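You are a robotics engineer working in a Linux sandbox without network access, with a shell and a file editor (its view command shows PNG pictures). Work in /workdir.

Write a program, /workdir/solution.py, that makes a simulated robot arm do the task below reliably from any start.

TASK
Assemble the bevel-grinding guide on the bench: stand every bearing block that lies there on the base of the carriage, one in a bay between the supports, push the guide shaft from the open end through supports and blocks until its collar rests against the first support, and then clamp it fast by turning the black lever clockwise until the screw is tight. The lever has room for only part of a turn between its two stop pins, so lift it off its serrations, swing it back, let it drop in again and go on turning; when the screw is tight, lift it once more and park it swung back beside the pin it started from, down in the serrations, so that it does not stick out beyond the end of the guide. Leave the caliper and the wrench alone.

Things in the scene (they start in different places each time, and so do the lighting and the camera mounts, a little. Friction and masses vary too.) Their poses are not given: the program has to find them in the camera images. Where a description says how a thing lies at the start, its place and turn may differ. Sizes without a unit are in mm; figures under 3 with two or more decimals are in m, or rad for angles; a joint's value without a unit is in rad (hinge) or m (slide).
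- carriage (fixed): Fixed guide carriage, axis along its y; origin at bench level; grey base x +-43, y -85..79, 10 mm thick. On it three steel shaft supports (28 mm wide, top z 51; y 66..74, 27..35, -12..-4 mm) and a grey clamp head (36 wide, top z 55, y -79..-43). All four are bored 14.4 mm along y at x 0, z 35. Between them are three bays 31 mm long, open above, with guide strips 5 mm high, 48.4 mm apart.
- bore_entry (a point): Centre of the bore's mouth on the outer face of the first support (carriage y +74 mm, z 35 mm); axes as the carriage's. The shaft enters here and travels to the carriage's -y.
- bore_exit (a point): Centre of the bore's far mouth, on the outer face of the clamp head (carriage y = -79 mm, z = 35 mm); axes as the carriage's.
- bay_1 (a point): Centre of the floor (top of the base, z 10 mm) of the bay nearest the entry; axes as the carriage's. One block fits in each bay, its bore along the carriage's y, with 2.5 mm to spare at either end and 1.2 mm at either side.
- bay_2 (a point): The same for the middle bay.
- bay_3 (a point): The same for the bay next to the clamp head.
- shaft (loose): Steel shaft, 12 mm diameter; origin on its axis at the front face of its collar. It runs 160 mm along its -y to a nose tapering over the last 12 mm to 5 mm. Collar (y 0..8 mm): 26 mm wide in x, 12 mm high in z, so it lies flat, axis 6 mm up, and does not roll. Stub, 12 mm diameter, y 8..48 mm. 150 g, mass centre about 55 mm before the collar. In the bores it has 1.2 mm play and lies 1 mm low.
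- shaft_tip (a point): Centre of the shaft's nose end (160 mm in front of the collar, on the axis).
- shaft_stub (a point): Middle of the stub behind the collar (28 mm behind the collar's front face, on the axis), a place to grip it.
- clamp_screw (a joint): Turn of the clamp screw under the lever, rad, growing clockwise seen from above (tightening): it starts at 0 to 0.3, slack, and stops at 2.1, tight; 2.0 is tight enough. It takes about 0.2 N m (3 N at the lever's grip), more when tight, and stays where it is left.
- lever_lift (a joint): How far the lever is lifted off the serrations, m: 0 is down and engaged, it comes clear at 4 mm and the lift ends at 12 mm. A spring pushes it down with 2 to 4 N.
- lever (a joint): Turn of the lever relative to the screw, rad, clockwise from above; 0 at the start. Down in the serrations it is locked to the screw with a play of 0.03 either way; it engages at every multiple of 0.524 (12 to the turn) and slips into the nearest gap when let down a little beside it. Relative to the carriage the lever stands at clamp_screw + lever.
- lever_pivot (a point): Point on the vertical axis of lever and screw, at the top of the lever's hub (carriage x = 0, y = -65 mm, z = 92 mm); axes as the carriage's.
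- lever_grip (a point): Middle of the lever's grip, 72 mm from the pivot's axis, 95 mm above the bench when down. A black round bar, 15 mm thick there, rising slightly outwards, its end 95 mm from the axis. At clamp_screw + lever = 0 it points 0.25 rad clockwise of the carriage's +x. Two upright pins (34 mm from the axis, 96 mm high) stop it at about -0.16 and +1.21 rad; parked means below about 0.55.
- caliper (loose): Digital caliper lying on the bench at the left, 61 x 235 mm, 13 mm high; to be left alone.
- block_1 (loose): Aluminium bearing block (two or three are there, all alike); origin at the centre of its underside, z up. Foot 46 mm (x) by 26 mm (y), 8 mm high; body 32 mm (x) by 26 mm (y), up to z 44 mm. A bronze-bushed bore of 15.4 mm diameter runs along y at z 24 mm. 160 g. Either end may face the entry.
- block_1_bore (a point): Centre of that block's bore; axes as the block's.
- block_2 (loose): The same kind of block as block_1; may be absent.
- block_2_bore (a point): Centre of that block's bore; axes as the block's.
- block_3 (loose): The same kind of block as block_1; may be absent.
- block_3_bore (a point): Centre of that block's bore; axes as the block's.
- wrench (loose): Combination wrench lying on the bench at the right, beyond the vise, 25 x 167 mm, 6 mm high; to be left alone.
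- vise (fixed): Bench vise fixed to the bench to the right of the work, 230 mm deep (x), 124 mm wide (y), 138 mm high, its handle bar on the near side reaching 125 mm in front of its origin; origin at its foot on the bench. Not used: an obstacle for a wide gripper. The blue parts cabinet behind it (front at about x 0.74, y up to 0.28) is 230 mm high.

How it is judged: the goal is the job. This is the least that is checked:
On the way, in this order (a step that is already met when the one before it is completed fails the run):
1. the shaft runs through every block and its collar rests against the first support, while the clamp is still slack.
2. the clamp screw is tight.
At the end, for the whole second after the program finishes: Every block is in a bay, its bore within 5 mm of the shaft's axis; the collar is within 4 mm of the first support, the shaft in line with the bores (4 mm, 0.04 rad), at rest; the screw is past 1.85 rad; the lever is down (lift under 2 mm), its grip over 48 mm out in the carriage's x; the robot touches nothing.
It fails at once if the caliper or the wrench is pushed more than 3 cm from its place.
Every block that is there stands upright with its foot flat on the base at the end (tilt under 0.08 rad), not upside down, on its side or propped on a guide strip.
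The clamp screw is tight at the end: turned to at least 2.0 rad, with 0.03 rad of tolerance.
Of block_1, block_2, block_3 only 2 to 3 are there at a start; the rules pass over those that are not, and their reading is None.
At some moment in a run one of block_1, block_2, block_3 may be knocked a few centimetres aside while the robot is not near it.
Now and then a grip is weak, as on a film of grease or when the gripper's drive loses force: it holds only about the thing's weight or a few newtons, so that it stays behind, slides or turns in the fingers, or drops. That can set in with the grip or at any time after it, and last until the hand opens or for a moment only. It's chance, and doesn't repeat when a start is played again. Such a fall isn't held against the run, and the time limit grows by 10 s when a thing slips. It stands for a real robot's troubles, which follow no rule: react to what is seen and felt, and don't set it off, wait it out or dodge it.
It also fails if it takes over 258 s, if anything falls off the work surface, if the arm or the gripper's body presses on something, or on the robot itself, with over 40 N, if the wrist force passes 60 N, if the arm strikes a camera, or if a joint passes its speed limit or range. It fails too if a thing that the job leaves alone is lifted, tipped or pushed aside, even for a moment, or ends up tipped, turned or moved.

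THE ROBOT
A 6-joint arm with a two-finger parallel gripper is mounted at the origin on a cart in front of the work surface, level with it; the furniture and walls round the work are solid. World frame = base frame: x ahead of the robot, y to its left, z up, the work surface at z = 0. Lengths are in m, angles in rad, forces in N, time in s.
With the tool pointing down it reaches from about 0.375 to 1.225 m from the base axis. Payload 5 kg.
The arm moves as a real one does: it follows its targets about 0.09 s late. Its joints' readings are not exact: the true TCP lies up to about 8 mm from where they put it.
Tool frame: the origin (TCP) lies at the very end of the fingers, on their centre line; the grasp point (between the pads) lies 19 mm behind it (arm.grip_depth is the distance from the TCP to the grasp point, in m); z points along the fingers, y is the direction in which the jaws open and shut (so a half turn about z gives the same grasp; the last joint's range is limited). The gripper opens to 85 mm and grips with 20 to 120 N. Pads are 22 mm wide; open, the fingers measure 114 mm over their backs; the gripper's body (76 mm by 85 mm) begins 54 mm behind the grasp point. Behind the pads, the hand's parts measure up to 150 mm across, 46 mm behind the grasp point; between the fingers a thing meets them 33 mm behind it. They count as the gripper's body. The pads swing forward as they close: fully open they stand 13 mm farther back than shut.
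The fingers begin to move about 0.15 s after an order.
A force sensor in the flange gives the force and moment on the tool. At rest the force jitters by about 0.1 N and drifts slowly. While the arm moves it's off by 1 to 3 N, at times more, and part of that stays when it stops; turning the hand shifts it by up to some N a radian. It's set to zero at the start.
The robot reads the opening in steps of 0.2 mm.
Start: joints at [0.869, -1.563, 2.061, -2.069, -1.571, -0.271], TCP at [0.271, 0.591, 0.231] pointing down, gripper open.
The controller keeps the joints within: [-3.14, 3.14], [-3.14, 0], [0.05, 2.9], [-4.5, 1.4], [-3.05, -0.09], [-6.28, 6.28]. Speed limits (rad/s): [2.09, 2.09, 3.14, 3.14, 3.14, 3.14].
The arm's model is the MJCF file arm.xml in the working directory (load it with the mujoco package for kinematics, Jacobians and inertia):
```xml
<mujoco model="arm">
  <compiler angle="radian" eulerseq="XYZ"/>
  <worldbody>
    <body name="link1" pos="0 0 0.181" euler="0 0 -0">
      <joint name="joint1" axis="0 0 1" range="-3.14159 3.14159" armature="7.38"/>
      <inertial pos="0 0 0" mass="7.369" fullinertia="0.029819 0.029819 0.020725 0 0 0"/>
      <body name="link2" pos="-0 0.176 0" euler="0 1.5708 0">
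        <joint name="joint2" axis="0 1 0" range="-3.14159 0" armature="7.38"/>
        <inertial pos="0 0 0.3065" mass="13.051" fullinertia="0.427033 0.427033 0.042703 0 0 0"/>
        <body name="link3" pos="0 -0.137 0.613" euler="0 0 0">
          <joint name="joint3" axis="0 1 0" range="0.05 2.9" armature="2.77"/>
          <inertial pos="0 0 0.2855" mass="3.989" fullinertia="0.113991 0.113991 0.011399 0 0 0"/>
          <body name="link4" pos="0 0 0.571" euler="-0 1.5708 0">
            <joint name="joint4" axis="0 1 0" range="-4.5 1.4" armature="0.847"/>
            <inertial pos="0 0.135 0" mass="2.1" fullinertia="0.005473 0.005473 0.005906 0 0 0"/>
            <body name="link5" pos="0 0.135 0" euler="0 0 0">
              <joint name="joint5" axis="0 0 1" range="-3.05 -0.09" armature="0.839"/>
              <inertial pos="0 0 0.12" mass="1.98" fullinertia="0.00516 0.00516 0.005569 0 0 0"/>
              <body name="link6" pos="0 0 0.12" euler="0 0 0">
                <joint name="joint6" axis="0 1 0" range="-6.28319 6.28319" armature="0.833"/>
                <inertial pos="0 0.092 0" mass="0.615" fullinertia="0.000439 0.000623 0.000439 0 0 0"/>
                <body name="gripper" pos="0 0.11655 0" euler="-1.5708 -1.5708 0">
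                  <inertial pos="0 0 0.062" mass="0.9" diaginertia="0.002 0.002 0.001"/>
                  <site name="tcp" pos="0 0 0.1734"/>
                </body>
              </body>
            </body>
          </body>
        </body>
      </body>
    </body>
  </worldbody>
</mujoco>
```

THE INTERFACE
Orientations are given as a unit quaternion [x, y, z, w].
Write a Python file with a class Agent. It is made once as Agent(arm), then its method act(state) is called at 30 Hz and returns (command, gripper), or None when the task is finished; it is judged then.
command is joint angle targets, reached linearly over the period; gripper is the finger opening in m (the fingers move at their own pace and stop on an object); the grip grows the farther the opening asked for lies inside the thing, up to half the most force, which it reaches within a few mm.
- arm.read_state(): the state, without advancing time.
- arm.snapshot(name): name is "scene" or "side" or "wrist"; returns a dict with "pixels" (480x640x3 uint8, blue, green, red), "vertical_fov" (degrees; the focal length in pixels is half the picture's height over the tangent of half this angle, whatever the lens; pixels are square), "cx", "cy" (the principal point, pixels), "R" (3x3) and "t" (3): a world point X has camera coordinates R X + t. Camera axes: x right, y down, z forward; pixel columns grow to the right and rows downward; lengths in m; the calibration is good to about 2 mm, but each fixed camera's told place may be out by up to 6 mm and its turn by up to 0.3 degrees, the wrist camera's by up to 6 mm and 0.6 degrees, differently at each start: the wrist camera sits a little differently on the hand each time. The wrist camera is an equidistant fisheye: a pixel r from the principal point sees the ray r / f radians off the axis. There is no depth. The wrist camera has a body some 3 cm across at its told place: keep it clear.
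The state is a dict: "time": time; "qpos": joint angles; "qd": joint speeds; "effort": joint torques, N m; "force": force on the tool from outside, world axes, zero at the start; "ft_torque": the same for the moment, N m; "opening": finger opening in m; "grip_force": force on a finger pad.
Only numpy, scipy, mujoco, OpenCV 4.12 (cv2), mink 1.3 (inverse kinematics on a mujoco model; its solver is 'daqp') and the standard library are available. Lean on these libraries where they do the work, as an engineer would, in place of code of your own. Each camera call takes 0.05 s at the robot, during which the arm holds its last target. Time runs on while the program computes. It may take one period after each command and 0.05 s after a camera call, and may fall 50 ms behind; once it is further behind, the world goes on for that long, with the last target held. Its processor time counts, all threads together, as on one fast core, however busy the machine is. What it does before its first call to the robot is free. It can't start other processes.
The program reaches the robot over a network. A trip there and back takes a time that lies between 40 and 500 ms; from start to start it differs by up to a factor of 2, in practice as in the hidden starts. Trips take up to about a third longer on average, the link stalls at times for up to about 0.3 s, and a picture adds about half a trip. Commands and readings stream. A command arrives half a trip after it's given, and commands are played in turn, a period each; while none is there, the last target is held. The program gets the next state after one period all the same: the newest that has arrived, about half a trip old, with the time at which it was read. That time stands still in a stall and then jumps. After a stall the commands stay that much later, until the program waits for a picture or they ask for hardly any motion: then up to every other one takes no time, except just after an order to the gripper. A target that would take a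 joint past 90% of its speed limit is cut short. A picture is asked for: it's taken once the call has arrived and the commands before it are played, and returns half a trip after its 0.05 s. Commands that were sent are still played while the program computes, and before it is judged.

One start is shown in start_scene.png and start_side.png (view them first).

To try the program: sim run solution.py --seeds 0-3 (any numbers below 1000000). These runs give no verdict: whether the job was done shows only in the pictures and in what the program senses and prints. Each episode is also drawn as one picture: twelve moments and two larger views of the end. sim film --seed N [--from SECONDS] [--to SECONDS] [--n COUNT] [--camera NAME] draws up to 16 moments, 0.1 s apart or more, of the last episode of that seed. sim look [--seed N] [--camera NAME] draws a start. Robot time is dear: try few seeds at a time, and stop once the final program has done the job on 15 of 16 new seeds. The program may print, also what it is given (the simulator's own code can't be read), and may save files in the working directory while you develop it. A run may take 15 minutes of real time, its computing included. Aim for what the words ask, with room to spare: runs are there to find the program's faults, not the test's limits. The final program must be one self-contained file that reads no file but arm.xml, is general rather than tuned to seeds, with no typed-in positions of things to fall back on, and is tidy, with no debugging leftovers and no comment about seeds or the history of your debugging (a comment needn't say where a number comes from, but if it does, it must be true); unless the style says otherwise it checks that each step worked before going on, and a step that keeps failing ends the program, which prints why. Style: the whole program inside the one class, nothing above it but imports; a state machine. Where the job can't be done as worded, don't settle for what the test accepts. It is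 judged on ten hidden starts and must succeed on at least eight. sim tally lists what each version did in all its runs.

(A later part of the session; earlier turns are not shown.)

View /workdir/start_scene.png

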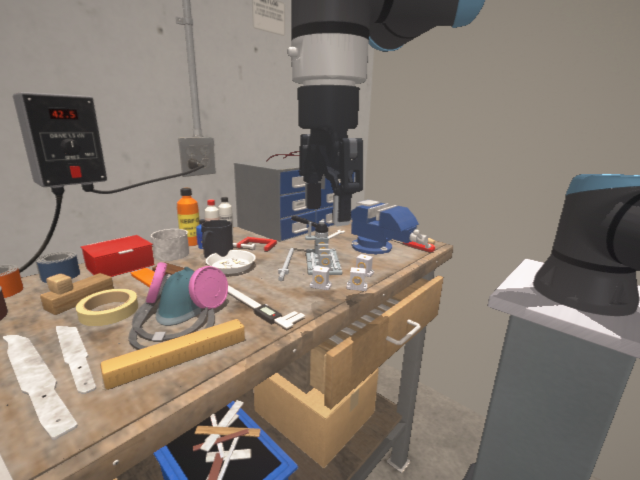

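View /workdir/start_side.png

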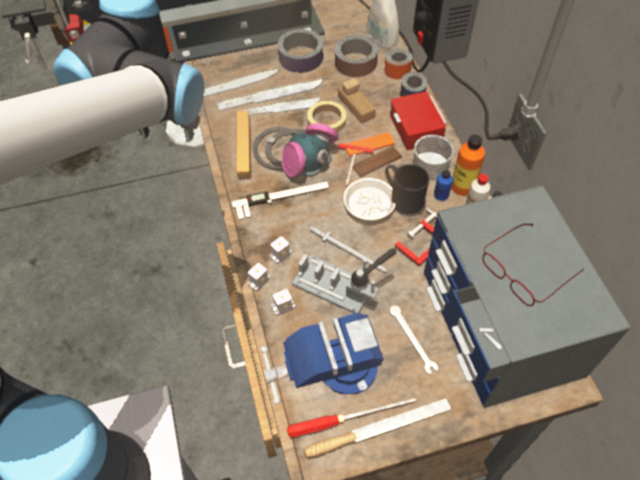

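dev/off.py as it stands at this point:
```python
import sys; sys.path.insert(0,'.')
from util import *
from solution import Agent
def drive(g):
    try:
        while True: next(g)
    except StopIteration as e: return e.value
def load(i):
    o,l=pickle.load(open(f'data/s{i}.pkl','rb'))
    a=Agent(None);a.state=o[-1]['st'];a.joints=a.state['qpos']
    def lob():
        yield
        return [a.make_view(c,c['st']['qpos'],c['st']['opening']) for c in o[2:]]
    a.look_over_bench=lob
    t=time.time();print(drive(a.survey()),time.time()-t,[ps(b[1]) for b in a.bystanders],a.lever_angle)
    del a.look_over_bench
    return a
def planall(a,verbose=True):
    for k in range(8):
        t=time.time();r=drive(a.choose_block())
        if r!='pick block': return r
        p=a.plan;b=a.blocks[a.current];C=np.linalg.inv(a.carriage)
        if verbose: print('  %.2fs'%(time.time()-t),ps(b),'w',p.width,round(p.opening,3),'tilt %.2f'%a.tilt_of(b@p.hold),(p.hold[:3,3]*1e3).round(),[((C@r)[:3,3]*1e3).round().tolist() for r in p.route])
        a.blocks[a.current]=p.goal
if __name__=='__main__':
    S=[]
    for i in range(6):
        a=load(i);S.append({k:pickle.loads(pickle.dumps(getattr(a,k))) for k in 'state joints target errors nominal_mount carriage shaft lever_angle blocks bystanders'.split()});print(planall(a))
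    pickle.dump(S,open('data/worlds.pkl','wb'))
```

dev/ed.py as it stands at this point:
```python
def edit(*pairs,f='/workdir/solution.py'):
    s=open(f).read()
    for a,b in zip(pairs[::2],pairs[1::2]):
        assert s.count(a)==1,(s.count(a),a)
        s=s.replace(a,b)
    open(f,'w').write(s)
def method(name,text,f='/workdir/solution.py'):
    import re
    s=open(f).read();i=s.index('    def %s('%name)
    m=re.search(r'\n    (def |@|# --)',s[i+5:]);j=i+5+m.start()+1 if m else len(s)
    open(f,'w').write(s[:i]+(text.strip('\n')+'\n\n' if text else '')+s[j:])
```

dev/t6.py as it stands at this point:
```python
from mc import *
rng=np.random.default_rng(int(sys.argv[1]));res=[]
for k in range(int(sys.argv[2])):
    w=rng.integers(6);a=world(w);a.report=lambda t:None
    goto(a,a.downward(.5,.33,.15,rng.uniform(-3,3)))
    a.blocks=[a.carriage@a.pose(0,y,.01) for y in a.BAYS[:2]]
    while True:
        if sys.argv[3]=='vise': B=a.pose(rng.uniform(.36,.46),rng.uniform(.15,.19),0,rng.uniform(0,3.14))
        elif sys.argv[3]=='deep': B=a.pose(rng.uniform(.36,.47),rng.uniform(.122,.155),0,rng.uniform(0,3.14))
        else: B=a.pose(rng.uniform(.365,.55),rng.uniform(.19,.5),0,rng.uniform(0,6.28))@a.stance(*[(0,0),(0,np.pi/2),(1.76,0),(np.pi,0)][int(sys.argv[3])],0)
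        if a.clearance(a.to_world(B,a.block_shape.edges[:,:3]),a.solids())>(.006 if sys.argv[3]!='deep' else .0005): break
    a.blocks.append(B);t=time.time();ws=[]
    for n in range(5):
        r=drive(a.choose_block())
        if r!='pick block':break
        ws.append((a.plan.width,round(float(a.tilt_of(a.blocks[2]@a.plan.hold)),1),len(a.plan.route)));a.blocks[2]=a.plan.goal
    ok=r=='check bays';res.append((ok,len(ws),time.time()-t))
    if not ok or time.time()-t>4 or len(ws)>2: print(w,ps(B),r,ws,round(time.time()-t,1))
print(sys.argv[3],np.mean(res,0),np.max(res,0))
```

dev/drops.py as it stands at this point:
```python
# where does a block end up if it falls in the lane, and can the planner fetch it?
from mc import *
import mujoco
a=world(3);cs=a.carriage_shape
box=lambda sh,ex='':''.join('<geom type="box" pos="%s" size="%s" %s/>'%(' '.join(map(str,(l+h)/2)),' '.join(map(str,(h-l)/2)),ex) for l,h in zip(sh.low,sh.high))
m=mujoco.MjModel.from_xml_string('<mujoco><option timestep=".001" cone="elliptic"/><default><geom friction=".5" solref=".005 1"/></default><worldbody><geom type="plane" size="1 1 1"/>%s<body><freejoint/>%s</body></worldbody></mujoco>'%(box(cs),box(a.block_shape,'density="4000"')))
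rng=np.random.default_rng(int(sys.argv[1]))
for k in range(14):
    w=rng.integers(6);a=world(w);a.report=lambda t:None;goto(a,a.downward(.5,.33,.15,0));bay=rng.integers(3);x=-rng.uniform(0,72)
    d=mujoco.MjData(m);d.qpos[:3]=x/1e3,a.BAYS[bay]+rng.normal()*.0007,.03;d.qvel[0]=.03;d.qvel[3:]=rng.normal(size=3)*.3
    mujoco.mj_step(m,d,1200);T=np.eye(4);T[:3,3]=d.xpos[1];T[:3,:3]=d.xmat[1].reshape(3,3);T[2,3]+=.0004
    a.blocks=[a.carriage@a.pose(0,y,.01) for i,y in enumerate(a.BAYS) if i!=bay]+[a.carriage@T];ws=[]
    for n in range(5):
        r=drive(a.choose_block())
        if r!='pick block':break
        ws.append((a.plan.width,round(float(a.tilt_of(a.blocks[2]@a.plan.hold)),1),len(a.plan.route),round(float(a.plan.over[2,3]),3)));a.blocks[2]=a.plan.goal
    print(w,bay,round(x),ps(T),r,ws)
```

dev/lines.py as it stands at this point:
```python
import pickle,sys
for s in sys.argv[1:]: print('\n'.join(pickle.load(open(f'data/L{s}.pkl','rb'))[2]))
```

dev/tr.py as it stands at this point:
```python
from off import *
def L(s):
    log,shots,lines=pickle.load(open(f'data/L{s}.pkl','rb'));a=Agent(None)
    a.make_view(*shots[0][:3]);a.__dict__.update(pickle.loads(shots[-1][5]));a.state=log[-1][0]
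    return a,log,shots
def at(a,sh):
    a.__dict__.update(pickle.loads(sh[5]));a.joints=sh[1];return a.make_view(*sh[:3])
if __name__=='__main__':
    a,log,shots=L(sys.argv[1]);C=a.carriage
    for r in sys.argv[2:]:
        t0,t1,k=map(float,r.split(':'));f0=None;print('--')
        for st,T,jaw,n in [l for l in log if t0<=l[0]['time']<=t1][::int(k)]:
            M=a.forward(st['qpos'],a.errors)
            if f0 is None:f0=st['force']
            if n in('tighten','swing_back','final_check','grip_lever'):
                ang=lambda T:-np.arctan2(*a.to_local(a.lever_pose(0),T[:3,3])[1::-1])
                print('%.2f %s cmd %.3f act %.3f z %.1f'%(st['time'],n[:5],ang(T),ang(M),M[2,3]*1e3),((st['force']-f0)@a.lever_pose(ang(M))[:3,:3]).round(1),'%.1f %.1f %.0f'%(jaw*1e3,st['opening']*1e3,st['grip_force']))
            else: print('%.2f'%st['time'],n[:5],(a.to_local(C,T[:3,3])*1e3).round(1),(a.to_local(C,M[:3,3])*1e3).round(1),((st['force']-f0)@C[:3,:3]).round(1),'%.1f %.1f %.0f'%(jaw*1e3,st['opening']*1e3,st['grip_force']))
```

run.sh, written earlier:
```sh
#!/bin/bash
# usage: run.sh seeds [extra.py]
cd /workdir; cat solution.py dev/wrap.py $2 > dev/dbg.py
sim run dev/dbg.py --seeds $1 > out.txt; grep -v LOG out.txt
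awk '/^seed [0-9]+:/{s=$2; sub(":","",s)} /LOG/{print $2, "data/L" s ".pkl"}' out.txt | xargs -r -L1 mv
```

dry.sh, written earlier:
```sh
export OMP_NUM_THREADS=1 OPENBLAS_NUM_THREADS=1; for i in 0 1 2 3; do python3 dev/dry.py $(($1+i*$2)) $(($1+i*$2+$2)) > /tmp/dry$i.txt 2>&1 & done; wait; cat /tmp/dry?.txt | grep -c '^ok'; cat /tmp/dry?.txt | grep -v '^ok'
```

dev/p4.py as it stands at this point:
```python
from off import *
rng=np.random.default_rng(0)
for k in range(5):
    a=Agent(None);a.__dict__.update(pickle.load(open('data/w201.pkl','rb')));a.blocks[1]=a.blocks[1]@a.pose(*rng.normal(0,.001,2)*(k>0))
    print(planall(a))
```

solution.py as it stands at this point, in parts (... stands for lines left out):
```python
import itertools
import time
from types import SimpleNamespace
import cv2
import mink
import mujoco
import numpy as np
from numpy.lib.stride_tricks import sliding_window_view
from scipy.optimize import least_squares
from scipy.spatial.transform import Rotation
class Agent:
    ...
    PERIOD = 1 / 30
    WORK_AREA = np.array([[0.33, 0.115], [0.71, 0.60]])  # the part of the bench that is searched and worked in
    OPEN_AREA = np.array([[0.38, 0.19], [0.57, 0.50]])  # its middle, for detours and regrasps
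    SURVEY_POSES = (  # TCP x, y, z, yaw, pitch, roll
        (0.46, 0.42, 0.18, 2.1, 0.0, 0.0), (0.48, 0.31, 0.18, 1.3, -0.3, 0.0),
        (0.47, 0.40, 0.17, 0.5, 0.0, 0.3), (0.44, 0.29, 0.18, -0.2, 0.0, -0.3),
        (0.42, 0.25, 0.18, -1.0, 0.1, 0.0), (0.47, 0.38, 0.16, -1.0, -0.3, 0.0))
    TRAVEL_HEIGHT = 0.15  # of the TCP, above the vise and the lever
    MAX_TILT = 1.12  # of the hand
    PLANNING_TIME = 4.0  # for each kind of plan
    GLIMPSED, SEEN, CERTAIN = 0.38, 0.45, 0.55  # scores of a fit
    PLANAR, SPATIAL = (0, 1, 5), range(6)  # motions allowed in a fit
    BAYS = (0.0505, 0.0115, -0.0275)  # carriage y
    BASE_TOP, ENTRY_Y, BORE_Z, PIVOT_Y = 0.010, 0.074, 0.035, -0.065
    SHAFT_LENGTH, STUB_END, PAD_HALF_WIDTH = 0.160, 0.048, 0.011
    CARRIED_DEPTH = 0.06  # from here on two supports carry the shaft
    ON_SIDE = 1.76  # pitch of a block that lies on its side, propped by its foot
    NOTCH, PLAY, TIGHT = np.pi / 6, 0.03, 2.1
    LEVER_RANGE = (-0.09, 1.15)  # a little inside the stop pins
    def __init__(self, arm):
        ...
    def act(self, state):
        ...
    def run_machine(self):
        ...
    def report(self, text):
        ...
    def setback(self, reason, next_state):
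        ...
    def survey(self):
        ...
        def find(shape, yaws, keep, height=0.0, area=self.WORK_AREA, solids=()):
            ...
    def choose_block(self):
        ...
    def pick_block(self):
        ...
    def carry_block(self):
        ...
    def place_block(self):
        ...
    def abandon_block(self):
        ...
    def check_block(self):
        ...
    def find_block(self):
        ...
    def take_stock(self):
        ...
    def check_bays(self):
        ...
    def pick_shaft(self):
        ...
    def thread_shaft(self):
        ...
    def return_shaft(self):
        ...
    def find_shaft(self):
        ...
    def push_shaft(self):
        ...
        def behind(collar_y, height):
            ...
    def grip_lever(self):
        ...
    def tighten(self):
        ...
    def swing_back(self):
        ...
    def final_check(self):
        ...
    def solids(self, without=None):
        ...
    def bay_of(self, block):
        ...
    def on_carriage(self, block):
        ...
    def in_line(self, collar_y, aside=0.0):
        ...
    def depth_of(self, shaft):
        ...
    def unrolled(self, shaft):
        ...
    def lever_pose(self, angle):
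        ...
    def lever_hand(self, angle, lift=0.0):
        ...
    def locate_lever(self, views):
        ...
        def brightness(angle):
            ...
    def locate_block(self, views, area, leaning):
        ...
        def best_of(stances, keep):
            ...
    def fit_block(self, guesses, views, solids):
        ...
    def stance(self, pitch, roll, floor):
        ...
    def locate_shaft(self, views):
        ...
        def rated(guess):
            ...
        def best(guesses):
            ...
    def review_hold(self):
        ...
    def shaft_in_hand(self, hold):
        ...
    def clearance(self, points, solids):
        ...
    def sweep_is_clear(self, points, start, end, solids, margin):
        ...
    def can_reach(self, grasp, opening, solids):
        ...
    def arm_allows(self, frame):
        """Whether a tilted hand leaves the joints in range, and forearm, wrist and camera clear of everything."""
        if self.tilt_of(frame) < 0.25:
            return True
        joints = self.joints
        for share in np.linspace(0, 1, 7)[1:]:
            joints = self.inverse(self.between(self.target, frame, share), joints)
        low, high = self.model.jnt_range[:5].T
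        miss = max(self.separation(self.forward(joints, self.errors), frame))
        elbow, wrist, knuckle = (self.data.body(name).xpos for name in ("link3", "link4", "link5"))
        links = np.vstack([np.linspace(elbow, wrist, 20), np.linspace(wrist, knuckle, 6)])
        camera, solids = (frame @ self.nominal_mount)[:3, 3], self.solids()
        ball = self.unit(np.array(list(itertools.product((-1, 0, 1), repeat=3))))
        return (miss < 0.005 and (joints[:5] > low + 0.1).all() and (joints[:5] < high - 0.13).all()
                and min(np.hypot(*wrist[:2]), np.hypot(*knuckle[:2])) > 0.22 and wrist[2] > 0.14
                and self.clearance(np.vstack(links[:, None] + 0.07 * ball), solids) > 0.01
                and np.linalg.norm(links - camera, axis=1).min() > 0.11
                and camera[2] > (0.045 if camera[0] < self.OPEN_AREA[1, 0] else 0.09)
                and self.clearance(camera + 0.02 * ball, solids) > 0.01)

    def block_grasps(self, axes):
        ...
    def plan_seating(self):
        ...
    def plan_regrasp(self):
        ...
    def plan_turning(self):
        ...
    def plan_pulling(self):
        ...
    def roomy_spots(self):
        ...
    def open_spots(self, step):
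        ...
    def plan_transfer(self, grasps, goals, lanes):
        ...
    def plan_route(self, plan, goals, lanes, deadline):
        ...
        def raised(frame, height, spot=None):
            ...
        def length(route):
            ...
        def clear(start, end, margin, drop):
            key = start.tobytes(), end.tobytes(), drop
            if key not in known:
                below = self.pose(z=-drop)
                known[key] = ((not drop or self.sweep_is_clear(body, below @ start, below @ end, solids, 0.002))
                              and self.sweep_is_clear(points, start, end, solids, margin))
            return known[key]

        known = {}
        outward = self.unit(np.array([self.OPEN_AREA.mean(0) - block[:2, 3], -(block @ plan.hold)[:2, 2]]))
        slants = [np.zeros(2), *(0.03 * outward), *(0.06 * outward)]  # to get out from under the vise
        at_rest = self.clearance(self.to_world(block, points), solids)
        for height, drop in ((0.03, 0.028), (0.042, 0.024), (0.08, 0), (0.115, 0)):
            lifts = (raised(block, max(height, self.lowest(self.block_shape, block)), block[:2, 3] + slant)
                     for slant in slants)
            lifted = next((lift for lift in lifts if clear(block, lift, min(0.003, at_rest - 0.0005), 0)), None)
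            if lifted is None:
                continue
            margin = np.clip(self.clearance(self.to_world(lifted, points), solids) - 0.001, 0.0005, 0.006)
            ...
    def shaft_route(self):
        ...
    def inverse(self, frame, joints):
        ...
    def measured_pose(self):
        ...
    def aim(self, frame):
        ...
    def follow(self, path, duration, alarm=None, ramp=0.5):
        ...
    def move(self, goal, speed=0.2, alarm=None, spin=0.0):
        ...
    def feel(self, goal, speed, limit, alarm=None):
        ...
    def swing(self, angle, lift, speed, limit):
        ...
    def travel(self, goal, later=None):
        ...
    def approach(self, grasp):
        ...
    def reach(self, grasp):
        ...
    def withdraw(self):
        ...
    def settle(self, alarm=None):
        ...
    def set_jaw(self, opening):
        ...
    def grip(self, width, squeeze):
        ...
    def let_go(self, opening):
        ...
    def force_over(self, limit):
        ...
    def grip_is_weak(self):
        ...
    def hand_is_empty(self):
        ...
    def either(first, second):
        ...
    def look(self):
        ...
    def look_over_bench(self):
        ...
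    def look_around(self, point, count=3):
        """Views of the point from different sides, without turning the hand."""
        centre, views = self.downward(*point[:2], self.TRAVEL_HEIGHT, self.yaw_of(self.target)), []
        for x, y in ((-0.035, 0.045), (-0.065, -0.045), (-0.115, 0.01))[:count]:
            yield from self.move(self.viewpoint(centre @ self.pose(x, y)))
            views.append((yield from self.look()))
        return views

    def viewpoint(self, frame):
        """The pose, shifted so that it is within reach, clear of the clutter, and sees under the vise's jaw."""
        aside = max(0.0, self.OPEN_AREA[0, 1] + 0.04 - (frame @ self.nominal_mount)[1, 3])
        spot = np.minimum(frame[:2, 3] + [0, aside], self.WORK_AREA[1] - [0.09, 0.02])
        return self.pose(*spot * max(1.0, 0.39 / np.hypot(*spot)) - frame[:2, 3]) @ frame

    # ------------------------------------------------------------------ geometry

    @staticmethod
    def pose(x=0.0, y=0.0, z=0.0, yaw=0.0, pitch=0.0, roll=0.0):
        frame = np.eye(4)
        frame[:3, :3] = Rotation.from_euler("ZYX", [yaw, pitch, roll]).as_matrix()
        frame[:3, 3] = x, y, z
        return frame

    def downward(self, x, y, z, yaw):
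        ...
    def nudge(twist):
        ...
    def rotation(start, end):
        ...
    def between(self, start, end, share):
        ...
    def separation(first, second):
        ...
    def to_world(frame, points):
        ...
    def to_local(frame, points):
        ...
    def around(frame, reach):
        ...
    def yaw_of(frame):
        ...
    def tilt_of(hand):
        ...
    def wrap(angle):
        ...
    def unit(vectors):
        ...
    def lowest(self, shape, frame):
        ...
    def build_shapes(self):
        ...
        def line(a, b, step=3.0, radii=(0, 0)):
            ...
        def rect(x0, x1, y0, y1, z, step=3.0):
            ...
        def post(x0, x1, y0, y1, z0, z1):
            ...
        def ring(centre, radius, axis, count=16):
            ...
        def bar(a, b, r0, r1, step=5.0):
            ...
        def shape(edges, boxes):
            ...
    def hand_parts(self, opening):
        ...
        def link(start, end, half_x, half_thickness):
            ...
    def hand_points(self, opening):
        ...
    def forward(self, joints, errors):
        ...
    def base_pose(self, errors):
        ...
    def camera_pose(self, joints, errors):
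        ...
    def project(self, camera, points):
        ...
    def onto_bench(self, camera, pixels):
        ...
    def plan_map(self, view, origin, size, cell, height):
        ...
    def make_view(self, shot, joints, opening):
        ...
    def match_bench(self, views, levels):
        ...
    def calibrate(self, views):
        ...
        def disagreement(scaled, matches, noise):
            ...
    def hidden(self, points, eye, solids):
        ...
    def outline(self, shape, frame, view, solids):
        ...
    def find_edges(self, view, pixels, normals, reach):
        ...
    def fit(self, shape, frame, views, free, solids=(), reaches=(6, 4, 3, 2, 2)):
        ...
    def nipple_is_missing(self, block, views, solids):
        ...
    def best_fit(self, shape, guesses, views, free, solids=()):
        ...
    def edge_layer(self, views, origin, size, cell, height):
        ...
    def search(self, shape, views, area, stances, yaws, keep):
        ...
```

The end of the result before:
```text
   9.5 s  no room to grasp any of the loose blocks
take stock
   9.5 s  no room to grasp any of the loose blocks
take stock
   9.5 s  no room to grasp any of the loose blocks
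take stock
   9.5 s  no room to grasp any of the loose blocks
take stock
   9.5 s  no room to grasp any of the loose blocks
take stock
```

```bash
cd /workdir; cat > dev/p5.py <<'E'
from off import *
import itertools
a=Agent(None);a.__dict__.update(pickle.load(open('data/w201.pkl','rb')));a.current=1;b=a.blocks[1];sol=a.solids(b)
def why(frame):
    joints=a.joints
    for share in np.linspace(0,1,7)[1:]: joints=a.inverse(a.between(a.target,frame,share),joints)
    miss=max(a.separation(a.forward(joints,a.errors),frame));el,wr,kn=(a.data.body(n).xpos.copy() for n in("link3","link4","link5"))
    links=np.vstack([np.linspace(el,wr,20),np.linspace(wr,kn,6)]);cam=(frame@a.nominal_mount)[:3,3];ball=a.unit(np.array(list(itertools.product((-1,0,1),repeat=3))))
    return 'miss %.3f'%miss,joints.round(2),'rad %.2f wz %.2f lk %.3f cl %.3f cz %.3f cc %.3f'%(min(np.hypot(*wr[:2]),np.hypot(*kn[:2])),wr[2],a.clearance(np.vstack(links[:,None]+.07*ball),sol),np.linalg.norm(links-cam,axis=1).min(),cam[2],a.clearance(cam+.02*ball,sol))
p=list(a.block_grasps((0,1)))[-1]
for dx,dy,dz in [(0,0,0),(0,.03,.03),(0,.03,0),(0,.04,0),(0,.05,0),(-.02,.04,0),(-.02,.06,0),(.01,.03,0)]:
  for turn in (0,.4):
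    g=a.pose(dx,dy,dz)@b@a.pose(yaw=turn)@p.hold;print(dx,dy,dz,turn,a.can_reach(g,p.opening,sol),why(g))
for pitch in (-.84,-.94,-1.05):
    print(pitch,why(b@a.pose(0,0,.029,np.pi/2,pitch,np.pi)))
E
python3 dev/p5.py
```

```text
0 0 0 0 True ('miss 0.001', array([ 0.38, -1.35,  2.45, -2.31, -2.34, -1.06]), 'rad 0.40 wz 0.27 lk 0.020 cl 0.224 cz 0.068 cc 0.020')
0 0 0 0.4 False ('miss 0.004', array([ 0.41, -1.33,  2.62, -2.89, -2.41, -1.59]), 'rad 0.31 wz 0.23 lk 0.020 cl 0.201 cz 0.068 cc 0.020')
0 0.03 0.03 0 True ('miss 0.001', array([ 0.43, -1.4 ,  2.39, -2.15, -2.32, -1.  ]), 'rad 0.42 wz 0.31 lk 0.020 cl 0.227 cz 0.098 cc 0.020')
0 0.03 0.03 0.4 True ('miss 0.003', array([ 0.47, -1.41,  2.56, -2.68, -2.41, -1.5 ]), 'rad 0.33 wz 0.26 lk 0.020 cl 0.205 cz 0.098 cc 0.020')
0 0.03 0 0 False ('miss 0.001', array([ 0.43, -1.34,  2.4 , -2.23, -2.32, -1.  ]), 'rad 0.42 wz 0.28 lk 0.020 cl 0.227 cz 0.068 cc 0.002')
0 0.03 0 0.4 True ('miss 0.003', array([ 0.47, -1.33,  2.57, -2.77, -2.41, -1.5 ]), 'rad 0.33 wz 0.23 lk 0.020 cl 0.205 cz 0.068 cc 0.020')
0 0.04 0 0 False ('miss 0.001', array([ 0.45, -1.33,  2.39, -2.21, -2.31, -0.98]), 'rad 0.43 wz 0.28 lk 0.020 cl 0.228 cz 0.068 cc 0.000')
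0 0.04 0 0.4 True ('miss 0.003', array([ 0.49, -1.33,  2.56, -2.74, -2.41, -1.47]), 'rad 0.34 wz 0.24 lk 0.020 cl 0.207 cz 0.068 cc 0.020')
0 0.05 0 0 False ('miss 0.001', array([ 0.47, -1.33,  2.37, -2.18, -2.31, -0.96]), 'rad 0.44 wz 0.28 lk 0.020 cl 0.228 cz 0.068 cc 0.000')
0 0.05 0 0.4 True ('miss 0.003', array([ 0.51, -1.33,  2.54, -2.7 , -2.41, -1.44]), 'rad 0.35 wz 0.24 lk 0.020 cl 0.208 cz 0.068 cc 0.020')
-0.02 0.04 0 0 False ('miss 0.001', array([ 0.47, -1.35,  2.41, -2.2 , -2.31, -0.95]), 'rad 0.41 wz 0.28 lk 0.020 cl 0.228 cz 0.068 cc 0.005')
-0.02 0.04 0 0.4 True ('miss 0.003', array([ 0.51, -1.35,  2.58, -2.71, -2.41, -1.44]), 'rad 0.33 wz 0.24 lk 0.020 cl 0.208 cz 0.068 cc 0.020')
-0.02 0.06 0 0 False ('miss 0.001', array([ 0.5 , -1.34,  2.38, -2.15, -2.29, -0.91]), 'rad 0.43 wz 0.28 lk 0.020 cl 0.230 cz 0.068 cc 0.003')
-0.02 0.06 0 0.4 True ('miss 0.002', array([ 0.55, -1.35,  2.55, -2.64, -2.4 , -1.38]), 'rad 0.34 wz 0.24 lk 0.020 cl 0.211 cz 0.068 cc 0.020')
0.01 0.03 0 0 False ('miss 0.001', array([ 0.43, -1.33,  2.39, -2.23, -2.33, -1.01]), 'rad 0.43 wz 0.27 lk 0.020 cl 0.226 cz 0.068 cc 0.000')
0.01 0.03 0 0.4 True ('miss 0.003', array([ 0.46, -1.32,  2.56, -2.78, -2.41, -1.52]), 'rad 0.34 wz 0.23 lk 0.020 cl 0.205 cz 0.068 cc 0.020')
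-0.84 ('miss 0.000', array([ 0.37, -1.35,  2.45, -2.32, -2.35,  2.07]), 'rad 0.39 wz 0.27 lk 0.020 cl 0.098 cz 0.185 cc 0.020')
-0.94 ('miss 0.000', array([ 0.41, -1.3 ,  2.42, -2.23, -2.42,  2.17]), 'rad 0.41 wz 0.26 lk 0.020 cl 0.088 cz 0.179 cc 0.020')
-1.05 ('miss 0.000', array([ 0.44, -1.25,  2.39, -2.11, -2.49,  2.29]), 'rad 0.43 wz 0.24 lk 0.020 cl 0.079 cz 0.170 cc 0.020')
```

```bash
cd /workdir/dev && python3 - <<'E'
from ed import *
edit('''        joints = self.joints
        for share in np.linspace(0, 1, 7)[1:]:
''','''        joints = np.append(self.joints[:5], self.wrap(self.joints[5]))
        for share in (0.2, 0.4, 0.6, 0.8, 1.0, 1.0):
''',
'''        known = {}
''','''        def can_lift(lift):
            start = self.between(block, lift, 0.25)
            return (self.sweep_is_clear(points, start, lift, self.bystanders, 0.002)
                    and all(self.sweep_is_clear(points, start, lift, [solid], min(0.003, gap - 0.0005))
                            for solid, gap in zip(solids, gaps)))

        known = {}
        gaps = [self.clearance(self.to_world(block, points), [solid]) for solid in solids]
''',
'''        at_rest = self.clearance(self.to_world(block, points), solids)
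''','',
"next((lift for lift in lifts if clear(block, lift, min(0.003, at_rest - 0.0005), 0)), None)","next(filter(can_lift, lifts), None)")
E
cd ..; export OMP_NUM_THREADS=1 OPENBLAS_NUM_THREADS=1; python3 dev/p4.py;  for i in 1 2 3 4; do python3 dev/t6.py $i 20 deep > /tmp/t$i.txt & done; wait; cat /tmp/t[1-4].txt;  for m in vise 0 1 2; do python3 dev/t6.py 1 60 $m > /tmp/t$m.txt & done; wait; tail -qn 1 /tmp/tvise.txt /tmp/t[012].txt; python3 dev/drops.py 2>&1 | tail -20
```

```text
  1.19s [410.9 130.3   0. ][-178.58    0.      0.  ] w 0.032 0.046 tilt 0.84 [-0.  6. 24.] [[-162.0, -56.0, 30.0], [-104.0, -16.0, 30.0]]
  0.08s [420. 230.   0.][-125.26    0.      0.  ] w 0.032 0.046 tilt 0.00 [ 0. -0. 21.] [[-104.0, -16.0, 30.0], [-74.0, 12.0, 30.0]]
take stock
  1.47s [410.2 130.2   0. ][-178.58    0.      0.  ] w 0.032 0.046 tilt 0.84 [-0.  6. 24.] [[-163.0, -56.0, 30.0], [-104.0, -16.0, 30.0]]
  0.10s [420. 230.   0.][-125.26    0.      0.  ] w 0.032 0.046 tilt 0.00 [ 0. -0. 21.] [[-104.0, -16.0, 30.0], [-74.0, 12.0, 30.0]]
take stock
  1.30s [411.4 130.    0. ][-178.58    0.      0.  ] w 0.032 0.046 tilt 0.84 [-0.  6. 24.] [[-162.0, -57.0, 30.0], [-104.0, -16.0, 30.0]]
  0.13s [420. 230.   0.][-125.26    0.      0.  ] w 0.032 0.046 tilt 0.00 [ 0. -0. 21.] [[-104.0, -16.0, 30.0], [-74.0, 12.0, 30.0]]
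take stock
  2.31s [409.6 129.4   0. ][-178.58    0.      0.  ] w 0.032 0.046 tilt 0.84 [ 0. -4. 32.] [[-164.0, -56.0, 30.0], [-115.0, 1.0, 30.0]]
  0.12s [400. 230.   0.][-170.26    0.      0.  ] w 0.032 0.046 tilt 0.00 [ 0. -0. 21.] [[-115.0, 1.0, 30.0], [-74.0, 12.0, 30.0]]
take stock
  1.42s [411.5 131.6   0. ][-178.58    0.      0.  ] w 0.032 0.046 tilt 0.84 [-0.  6. 24.] [[-161.0, -56.0, 30.0], [-104.0, -16.0, 30.0]]
  0.10s [420. 230.   0.][-125.26    0.      0.  ] w 0.032 0.046 tilt 0.00 [ 0. -0. 21.] [[-104.0, -16.0, 30.0], [-74.0, 12.0, 30.0]]
take stock
0 [439.2 149.6   0. ][50.71  0.    0.  ] take stock [] 1.7
2 [426.6 150.4   0. ][131.76   0.     0.  ] take stock [] 1.8
deep [0.9  1.65 0.97] [1.   2.   1.86]
1 [398.1 138.9   0. ][160.34   0.     0.  ] check bays [(0.032, 0.7, 2), (0.032, 0.0, 2)] 5.5
2 [410.2 151.6   0. ][150.26   0.     0.  ] check bays [(0.032, 0.8, 2), (0.032, 0.0, 2)] 4.5
5 [433.6 151.8   0. ][155.98   0.     0.  ] take stock [] 1.8
0 [421.5 145.6   0. ][34.65  0.    0.  ] take stock [] 1.7
4 [428.9 144.9   0. ][160.37   0.     0.  ] take stock [] 2.2
deep [0.85 1.5  1.42] [1.   2.   5.52]
4 [441.2 153.6   0. ][51.13  0.    0.  ] take stock [] 1.6
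5 [428.6 142.    0. ][174.61   0.     0.  ] take stock [] 2.0
0 [404.5 144.    0. ][59.88  0.    0.  ] check bays [(0.026, 0.9, 2), (0.026, 0.3, 2), (0.032, 0.0, 2)] 5.8
5 [402.  143.8   0. ][29.05  0.    0.  ] take stock [] 2.9
2 [378.5 142.3   0. ][162.26   0.     0.  ] check bays [(0.032, 0.7, 2), (0.032, 0.0, 2)] 4.4
deep [0.85 1.55 1.67] [1.   3.   5.85]
4 [412.7 147.    0. ][157.34   0.     0.  ] check bays [(0.032, 0.7, 2), (0.032, 0.0, 2)] 4.6
deep [1.   1.7  0.93] [1.   2.   4.63]
vise [1.   1.4  0.62] [1.   2.   5.26]
0 [1.   1.02 0.25] [1.   2.   1.86]
1 [0.97 1.63 2.24] [1.   4.   6.69]
2 [0.95 2.47 2.9 ] [ 1.    5.   12.23]
Traceback (most recent call last):
  File "/workdir/dev/drops.py", line 7, in <module>
    rng=np.random.default_rng(int(sys.argv[1]))
                                  ~~~~~~~~^^^
IndexError: list index out of range
```

```bash
cd /workdir; export OMP_NUM_THREADS=1 OPENBLAS_NUM_THREADS=1; sed -n 1,40p dev/drops.py | cut -c1-200; for i in 1 2 3 4; do python3 dev/drops.py $i 20 > /tmp/t$i.txt 2>&1 & done; wait; tail -qn 4 /tmp/t[1-4].txt; TOP=0 bash dev/dry.sh 3000 40; DEEP=1 TOP=0 bash dev/dry.sh 2000 20
```

```text
# where does a block end up if it falls in the lane, and can the planner fetch it?
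from mc import *
import mujoco
a=world(3);cs=a.carriage_shape
box=lambda sh,ex='':''.join('<geom type="box" pos="%s" size="%s" %s/>'%(' '.join(map(str,(l+h)/2)),' '.join(map(str,(h-l)/2)),ex) for l,h in zip(sh.low,sh.high))
m=mujoco.MjModel.from_xml_string('<mujoco><option timestep=".001" cone="elliptic"/><default><geom friction=".5" solref=".005 1"/></default><worldbody><geom type="plane" size="1 1 1"/>%s<body><freejoin
rng=np.random.default_rng(int(sys.argv[1]))
for k in range(14):
    w=rng.integers(6);a=world(w);a.report=lambda t:None;goto(a,a.downward(.5,.33,.15,0));bay=rng.integers(3);x=-rng.uniform(0,72)
    d=mujoco.MjData(m);d.qpos[:3]=x/1e3,a.BAYS[bay]+rng.normal()*.0007,.03;d.qvel[0]=.03;d.qvel[3:]=rng.normal(size=3)*.3
    mujoco.mj_step(m,d,1200);T=np.eye(4);T[:3,3]=d.xpos[1];T[:3,:3]=d.xmat[1].reshape(3,3);T[2,3]+=.0004
    a.blocks=[a.carriage@a.pose(0,y,.01) for i,y in enumerate(a.BAYS) if i!=bay]+[a.carriage@T];ws=[]
    for n in range(5):
        r=drive(a.choose_block())
        if r!='pick block':break
        ws.append((a.plan.width,round(float(a.tilt_of(a.blocks[2]@a.plan.hold)),1),len(a.plan.route),round(float(a.plan.over[2,3]),3)));a.blocks[2]=a.plan.goal
    print(w,bay,round(x),ps(T),r,ws)
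5 0 -46 [-43.5  50.    9.7][ -0.03 -23.81   0.01] check bays [(0.032, 0.4, 2, 0.03)]
4 1 -58 [-55.5  10.4   6.5][ -0.15 -15.32   0.02] check bays [(0.032, 0.3, 2, 0.03)]
4 1 -42 [-68.8  12.5  24.5][ 178.46  -79.   -180.  ] check bays [(0.026, 0.0, 2, 0.054), (0.026, 0.9, 2, 0.03), (0.032, 0.0, 3, 0.03)]
2 2 -48 [-44.7 -26.8   9.4][ -1.06 -22.93   0.02] check bays [(0.032, 0.4, 2, 0.03)]
5 0 -13 [-11.4  50.4  13.4][-0.93  8.76 -0.12] check bays [(0.032, 0.2, 2, 0.03)]
1 1 -35 [-61.5  12.3  24.5][179.99 -79.   180.  ] check bays [(0.026, 0.0, 2, 0.054), (0.026, 0.9, 2, 0.03), (0.032, 0.0, 2, 0.03)]
0 1 -44 [-70.4  10.4  24.5][-178.14  -79.    180.  ] check bays [(0.026, 0.0, 2, 0.054), (0.026, 0.9, 2, 0.03), (0.032, 0.0, 2, 0.03)]
5 1 -3 [ 0.6 11.2  9.9][0.81 0.   0.  ] check bays []
4 0 -54 [-47.5  50.6   9. ][ -6.25 -21.88   0.02] check bays [(0.032, 0.4, 2, 0.03)]
1 2 -12 [ -9.3 -27.1  13.2][2.53 8.2  0.33] check bays [(0.032, 0.2, 2, 0.03)]
5 0 -27 [-24.7  49.7  15.5][ 1.26 13.95  0.29] check bays [(0.032, 0.3, 2, 0.03)]
2 0 -21 [-19.6  49.3  14.5][ 0.55 11.41  0.09] check bays [(0.032, 0.2, 2, 0.03)]
2 0 -58 [-55.7  51.2   6.4][  0.13 -15.23  -0.02] check bays [(0.032, 0.3, 2, 0.03)]
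1 0 -6 [-4.1 50.  12.8][0.62 7.3  0.03] check bays [(0.032, 0.1, 2, 0.03)]
0 0 -50 [-46.1  50.1   9. ][  1.19 -22.11  -0.02] check bays [(0.032, 0.4, 2, 0.03)]
3 1 -36 [-62.3   9.4  24.5][-176.74  -79.    180.  ] check bays [(0.026, 0.0, 2, 0.054), (0.026, 0.9, 2, 0.03), (0.032, 0.0, 2, 0.03)]
160
76
BAD 2027 3 2 t 103 {'cl': (0.001, 'pick_block tilt 0.63 [-199.   -8.   26.]')} done: the lever is parked at 0.01 rad, lift 0.0 mm
['[410.5 143.9   0. ][140.7   0.    0. ]'] [506.3 307.1   0. ][51.22  0.    0.  ]
BAD 2033 5 2 t 55 {} giving up: 'take stock' was tried 4 times and the job does n
['[425.9 151.9   0. ][43.03  0.    0.  ]'] [497.2 305.2   0. ][43.07  0.    0.  ]
BAD 2037 5 3 t 68 {} giving up: 'take stock' was tried 4 times and the job does n
BAD 2057 3 3 t 119 {'cam': (0.105, 'pick_block tilt 0.82 [363. 303. 150.]')} done: the lever is parked at 0.01 rad, lift 0.0 mm
```

```bash
cd /workdir; grep -c 'take stock' /tmp/t[1-4].txt; bash dev/run.sh 201; python3 dev/lines.py 201 | head -70
```

```text
/tmp/t1.txt:0
/tmp/t2.txt:0
/tmp/t3.txt:0
/tmp/t4.txt:0
seed 201: ran (164.31 s, 8.81 s of it while the program computed)
  peaks (forces smoothed over 0.04 s; joint_speed as a share of its limit): {'wrist_N': 14.04, 'joint_speed': 0.79}
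  printed:
       9.6 s  found the carriage, the shaft and 2 blocks
      31.5 s  a block stands in bay 1
      35.3 s  the block is not where it was
      38.2 s  the block is not near where it was
      52.3 s  2 blocks are to be seen in all
      70.9 s  a block is set aside for a new grasp
      84.9 s  a block stands in bay 2
     122.3 s  the shaft is home
     134.8 s  the lever is at the far pin
     146.1 s  the screw is tight with the lever at 1.11 rad
     154.7 s  the screw is tight with the lever at 0.06 rad
     162.9 s  done: the lever is parked at 0.00 rad, lift -0.5 mm
seed 201 drawn, picture: /workdir/pics/film_52_201.png
1 run
   0.0 == survey
   9.6    fit locate_lever 0.90 d=[0. 0. 0.] r=[  0.   0. -12.]
   9.6 !! found the carriage, the shaft and 2 blocks
   9.6 == choose_block
  13.2 == pick_block
  18.2    fit pick_block 0.69 d=[0.13 0.18 0.  ] r=[0. 0. 4.]
  21.5 == carry_block
  23.7    fit review_hold 0.61 d=[-0.    0.2  -0.37] r=[-2.  0.  0.]
  23.7 == place_block
  31.2 == check_block
  31.5    fit check_block 0.65 d=[-0.19  0.22  0.  ] r=[ 0.  0. -0.]
  31.5 !! a block stands in bay 1
  31.5 == choose_block
  31.6 == pick_block
  35.3    fit pick_block 0.07 d=[2.99 0.1  0.  ] r=[ 0.  0. -5.]
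  35.3 !! the block is not where it was
  35.3 == find_block
  38.2    fit fit_block 0.18 d=[47.3   1.57  1.64] r=[ 88. -15. -37.]
  38.2    fit fit_block 0.17 d=[-0.06  3.16  0.  ] r=[0. 0. 7.]
  38.2    fit fit_block 0.30 d=[7.02 4.49 3.23] r=[ 47. -52.  54.]
  38.2    fit fit_block 0.35 d=[-24.84   0.71  28.21] r=[  44. 1789.   -3.]
  38.2 !! the block is not near where it was
  38.2 == take_stock
  52.3    fit fit_block 0.71 d=[ 0.95  0.52 -0.2 ] r=[  6.  -7. -27.]
  52.3    fit fit_block 0.71 d=[ 0.01 -0.09  0.  ] r=[ 0.  0. -1.]
  52.3    fit fit_block 0.11 d=[  50.34 -223.63    1.18] r=[  46.   42. 2568.]
  52.3    fit fit_block 0.11 d=[-0.04  1.07  0.  ] r=[ 0.  0. -5.]
  52.3    fit fit_block 0.23 d=[-0.86 -2.91  2.53] r=[   1. -150.  -50.]
  52.3 !! 2 blocks are to be seen in all
  52.3 == choose_block
  53.3 == pick_block
  57.4    fit pick_block 0.68 d=[-0.14  0.04  0.  ] r=[0. 0. 2.]
  62.5 == carry_block
  65.1    fit review_hold 0.55 d=[-0.    0.68 -0.67] r=[13. -0. -0.]
  65.1 == place_block
  70.4 == check_block
  70.9    fit check_block 0.69 d=[ 0.03 -1.18  0.  ] r=[0. 0. 0.]
  70.9 !! a block is set aside for a new grasp
  70.9 == choose_block
  71.0 == pick_block
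  73.3    fit pick_block 0.68 d=[-0.06  0.75  0.  ] r=[0. 0. 2.]
  76.8 == carry_block
  78.2    fit review_hold 0.62 d=[ 0.    0.61 -0.08] r=[ 4. -0.  0.]
  78.2 == place_block
  84.6 == check_block
  84.9    fit check_block 0.65 d=[0.16 0.59 0.  ] r=[0. 0. 3.]
  84.9 !! a block stands in bay 2
  84.9 == choose_block
  85.0 == check_bays
  88.3    fit fit_block 0.73 d=[-0.13  3.47  0.32] r=[32. -2.  9.]
  88.3    fit fit_block 0.68 d=[ 0.05 -0.18  0.  ] r=[  0.   0. -12.]
  88.3    fit fit_block 0.67 d=[ 0.05  0.47 -0.02] r=[-16.  -5.  -1.]
  88.3    fit fit_block 0.67 d=[0.05 0.06 0.  ] r=[ 0.  0. -5.]
  88.3 == pick_shaft
  91.5    fit pick_shaft 0.67 d=[0.33 0.   0.  ] r=[0. 0. 9.]
  94.9 == thread_shaft
  95.7    fit shaft_in_hand 0.60 d=[-0.82 -0.27  0.  ] r=[-0.  0.  7.]
 106.5 == find_shaft
 108.8    fit rated 0.67 d=[-0.25  0.61 -4.03] r=[ -67. -104.    4.]
 108.8    fit rated 0.62 d=[0. 0. 0.] r=[-0. -0. -0.]
 108.8 == push_shaft
 120.2 == find_shaft
 122.3    fit rated 0.64 d=[ 0.11 -0.29 -1.22] r=[ -16. -211.    3.]
 122.3    fit rated 0.64 d=[ 0. -0.  0.] r=[-0.  0. -0.]
 122.3 !! the shaft is home
 122.3 == check_bays
 125.8    fit fit_block 0.65 d=[-0.38  1.83 -0.07] r=[-5.  3. -3.]
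 125.8    fit fit_block 0.65 d=[-0.01  0.02  0.  ] r=[ 0.  0. -0.]
 125.8    fit fit_block 0.57 d=[-0.39 -0.28 -0.22] r=[ 2.  4. -2.]
 125.8    fit fit_block 0.57 d=[-0.03 -0.    0.  ] r=[ 0.  0. -1.]
```

```bash
cd /workdir; cat > dev/p6.py <<'E'
from tr import *
a,log,shots=L('201');true=pickle.load(open('data/w201.pkl','rb'))['blocks'][1]
V=[at(a,s) for s in shots if s[4]=='find_block'];sol=a.solids()
print(a.fit(a.block_shape,true,V,a.PLANAR,sol)[1],a.clearance(a.to_world(true,np.array([[0,0,.022]])),sol))
G=a.search(a.block_shape,V,a.around(a.pose(.3915,.1685),.07),[a.stance(0,0,0)],np.arange(0,2*np.pi,.16),20)
for g in G:
    f,s=a.fit(a.block_shape,g,V,a.SPATIAL,sol);print(ps(g),round(s,2),round(a.fit(a.block_shape,g,V,a.PLANAR,sol)[1],2))
cv2.imwrite('m.png',np.hstack([draw(a,v,sol+[(a.block_shape,true)],3)[:500,600:1300] for v in V]))
E
python3 dev/p6.py
```

View /workdir/m.png

```text
0.6553382678769321 0.02
[331.5 188.5   0. ][91.67  0.    0.  ] 0.16 0.17
[331.5 234.5   0. ][91.67  0.    0.  ] 0.18 0.17
[331.5 170.5   0. ][91.67  0.    0.  ] 0.16 0.08
[353.5 238.5   0. ][-94.15   0.     0.  ] 0.15 0.13
[359.5 164.5   0. ][-84.98   0.     0.  ] 0.09 0.07
[357.5 184.5   0. ][-84.98   0.     0.  ] 0.11 0.08
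[329.5 204.5   0. ][-84.98   0.     0.  ] 0.12 0.16
[345.5 222.5   0. ][-94.15   0.     0.  ] 0.13 0.05
[409.5 144.5   0. ][0. 0. 0.] 0.37 0.16
[331.5 152.5   0. ][-84.98   0.     0.  ] 0.13 0.13
[355.5 200.5   0. ][-84.98   0.     0.  ] 0.14 0.11
[409.5 168.5   0. ][0. 0. 0.] 0.06 0.05
[357.5 148.5   0. ][82.51  0.    0.  ] 0.32 0.12
[459.5 164.5   0. ][27.5  0.   0. ] 0.04 0.03
[321.5 220.5   0. ][-84.98   0.     0.  ] 0.13 0.13
[391.5 168.5   0. ][-176.65    0.      0.  ] 0.08 0.07
[361.5 216.5   0. ][-94.15   0.     0.  ] 0.07 0.05
[393.5 142.5   0. ][174.18   0.     0.  ] 0.21 0.11
[379.5 182.5   0. ][0. 0. 0.] 0.07 0.05
[387.5 236.5   0. ][-94.15   0.     0.  ] 0.05 0.06
```

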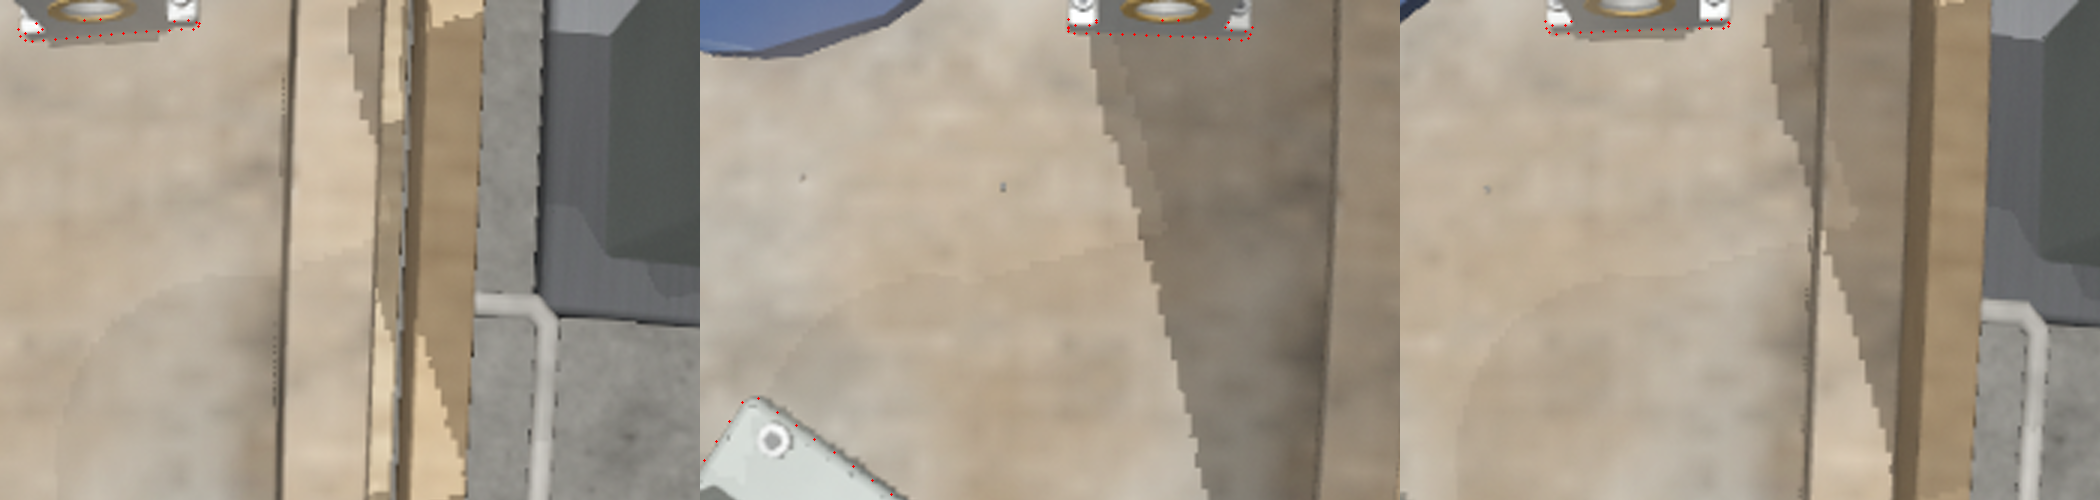

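```bash
cd /workdir/dev && python3 - <<'E'
from ed import *
method('viewpoint','''    def viewpoint(self, frame):
        """The pose, moved so that it is within reach, clear of the clutter, and sees under the vise's jaw."""
        def aside():
            return max(0.0, self.OPEN_AREA[0, 1] + 0.04 - (frame @ self.nominal_mount)[1, 3])

        frame = frame @ self.pose(pitch=np.clip(-2 * aside() * frame[1, 0], 0, 0.24))
        spot = np.minimum(frame[:2, 3] + [0, aside()], self.WORK_AREA[1] - [0.09, 0.02])
        frame[:2, 3] = spot * max(1.0, 0.39 / np.hypot(*spot))
        return frame
''')
E
cd ..; cat > dev/p7.py <<'E'
from tr import *
from types import SimpleNamespace as NS
a,log,shots=L('201');v=[at(a,s) for s in shots if s[4]=='find_block'][0]
for y in (.125,.14,.165,.2,.25,.3,.35):
    b=a.pose(.40,y,0,.3);row=[]
    for yaw in np.arange(-3,3.1,.5):
        T=a.viewpoint(a.downward(.4,y,.15,yaw));row.append(len(a.outline(a.block_shape,b,NS(camera=T@a.nominal_mount,free=v.free),a.bystanders)[0]))
    print(y,row)
E
python3 dev/p7.py; TOP=0.05 bash dev/dry.sh 4000 25; DEEP=1 TOP=0 bash dev/dry.sh 2000 15; awk 'length>120{print FILENAME": "FNR}' solution.py
```

```text
0.125 [119, 125, 124, 145, 139, 139, 138, 129, 139, 141, 124, 142, 117]
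0.14 [159, 165, 143, 164, 158, 157, 156, 149, 157, 158, 142, 164, 159]
0.165 [158, 164, 142, 165, 157, 156, 156, 156, 156, 164, 142, 158, 158]
0.2 [156, 156, 165, 141, 164, 130, 100, 155, 156, 164, 142, 157, 156]
0.25 [155, 99, 117, 142, 164, 156, 155, 155, 156, 164, 142, 157, 156]
0.3 [155, 155, 157, 165, 165, 157, 155, 155, 156, 164, 142, 157, 156]
0.35 [155, 155, 157, 165, 165, 157, 155, 155, 156, 164, 142, 157, 156]
97
BAD 4009 4 2 t 136 {'rad': (0.22, 'pick_block tilt 0.19 [351. 212.  51.]')} done: the lever is parked at 0.01 rad, lift 0.0 mm
['[483.  189.2  24.1][-10.62  79.16 180.  ]'] [511.  309.5   0. ][43.78  0.    0.  ]
BAD 4044 5 2 t 58 {} giving up: 'take stock' was tried 4 times and the job does n
BAD 4071 1 2 t 121 {'cam': (0.106, 'carry_block tilt 0.67 [449. 238.  49.]')} done: the lever is parked at 0.01 rad, lift 0.0 mm
56
BAD 2027 3 2 t 102 {'cl': (0.001, 'pick_block tilt 0.63 [-199.   -8.   26.]')} done: the lever is parked at 0.01 rad, lift 0.0 mm
['[410.5 143.9   0. ][140.7   0.    0. ]'] [506.3 307.1   0. ][51.22  0.    0.  ]
BAD 2033 5 2 t 55 {} giving up: 'take stock' was tried 4 times and the job does n
['[425.9 151.9   0. ][43.03  0.    0.  ]'] [497.2 305.2   0. ][43.07  0.    0.  ]
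BAD 2037 5 3 t 68 {} giving up: 'take stock' was tried 4 times and the job does n
BAD 2057 3 3 t 118 {'cam': (0.105, 'pick_block tilt 0.76 [365. 302. 150.]')} done: the lever is parked at 0.01 rad, lift 0.0 mm
```

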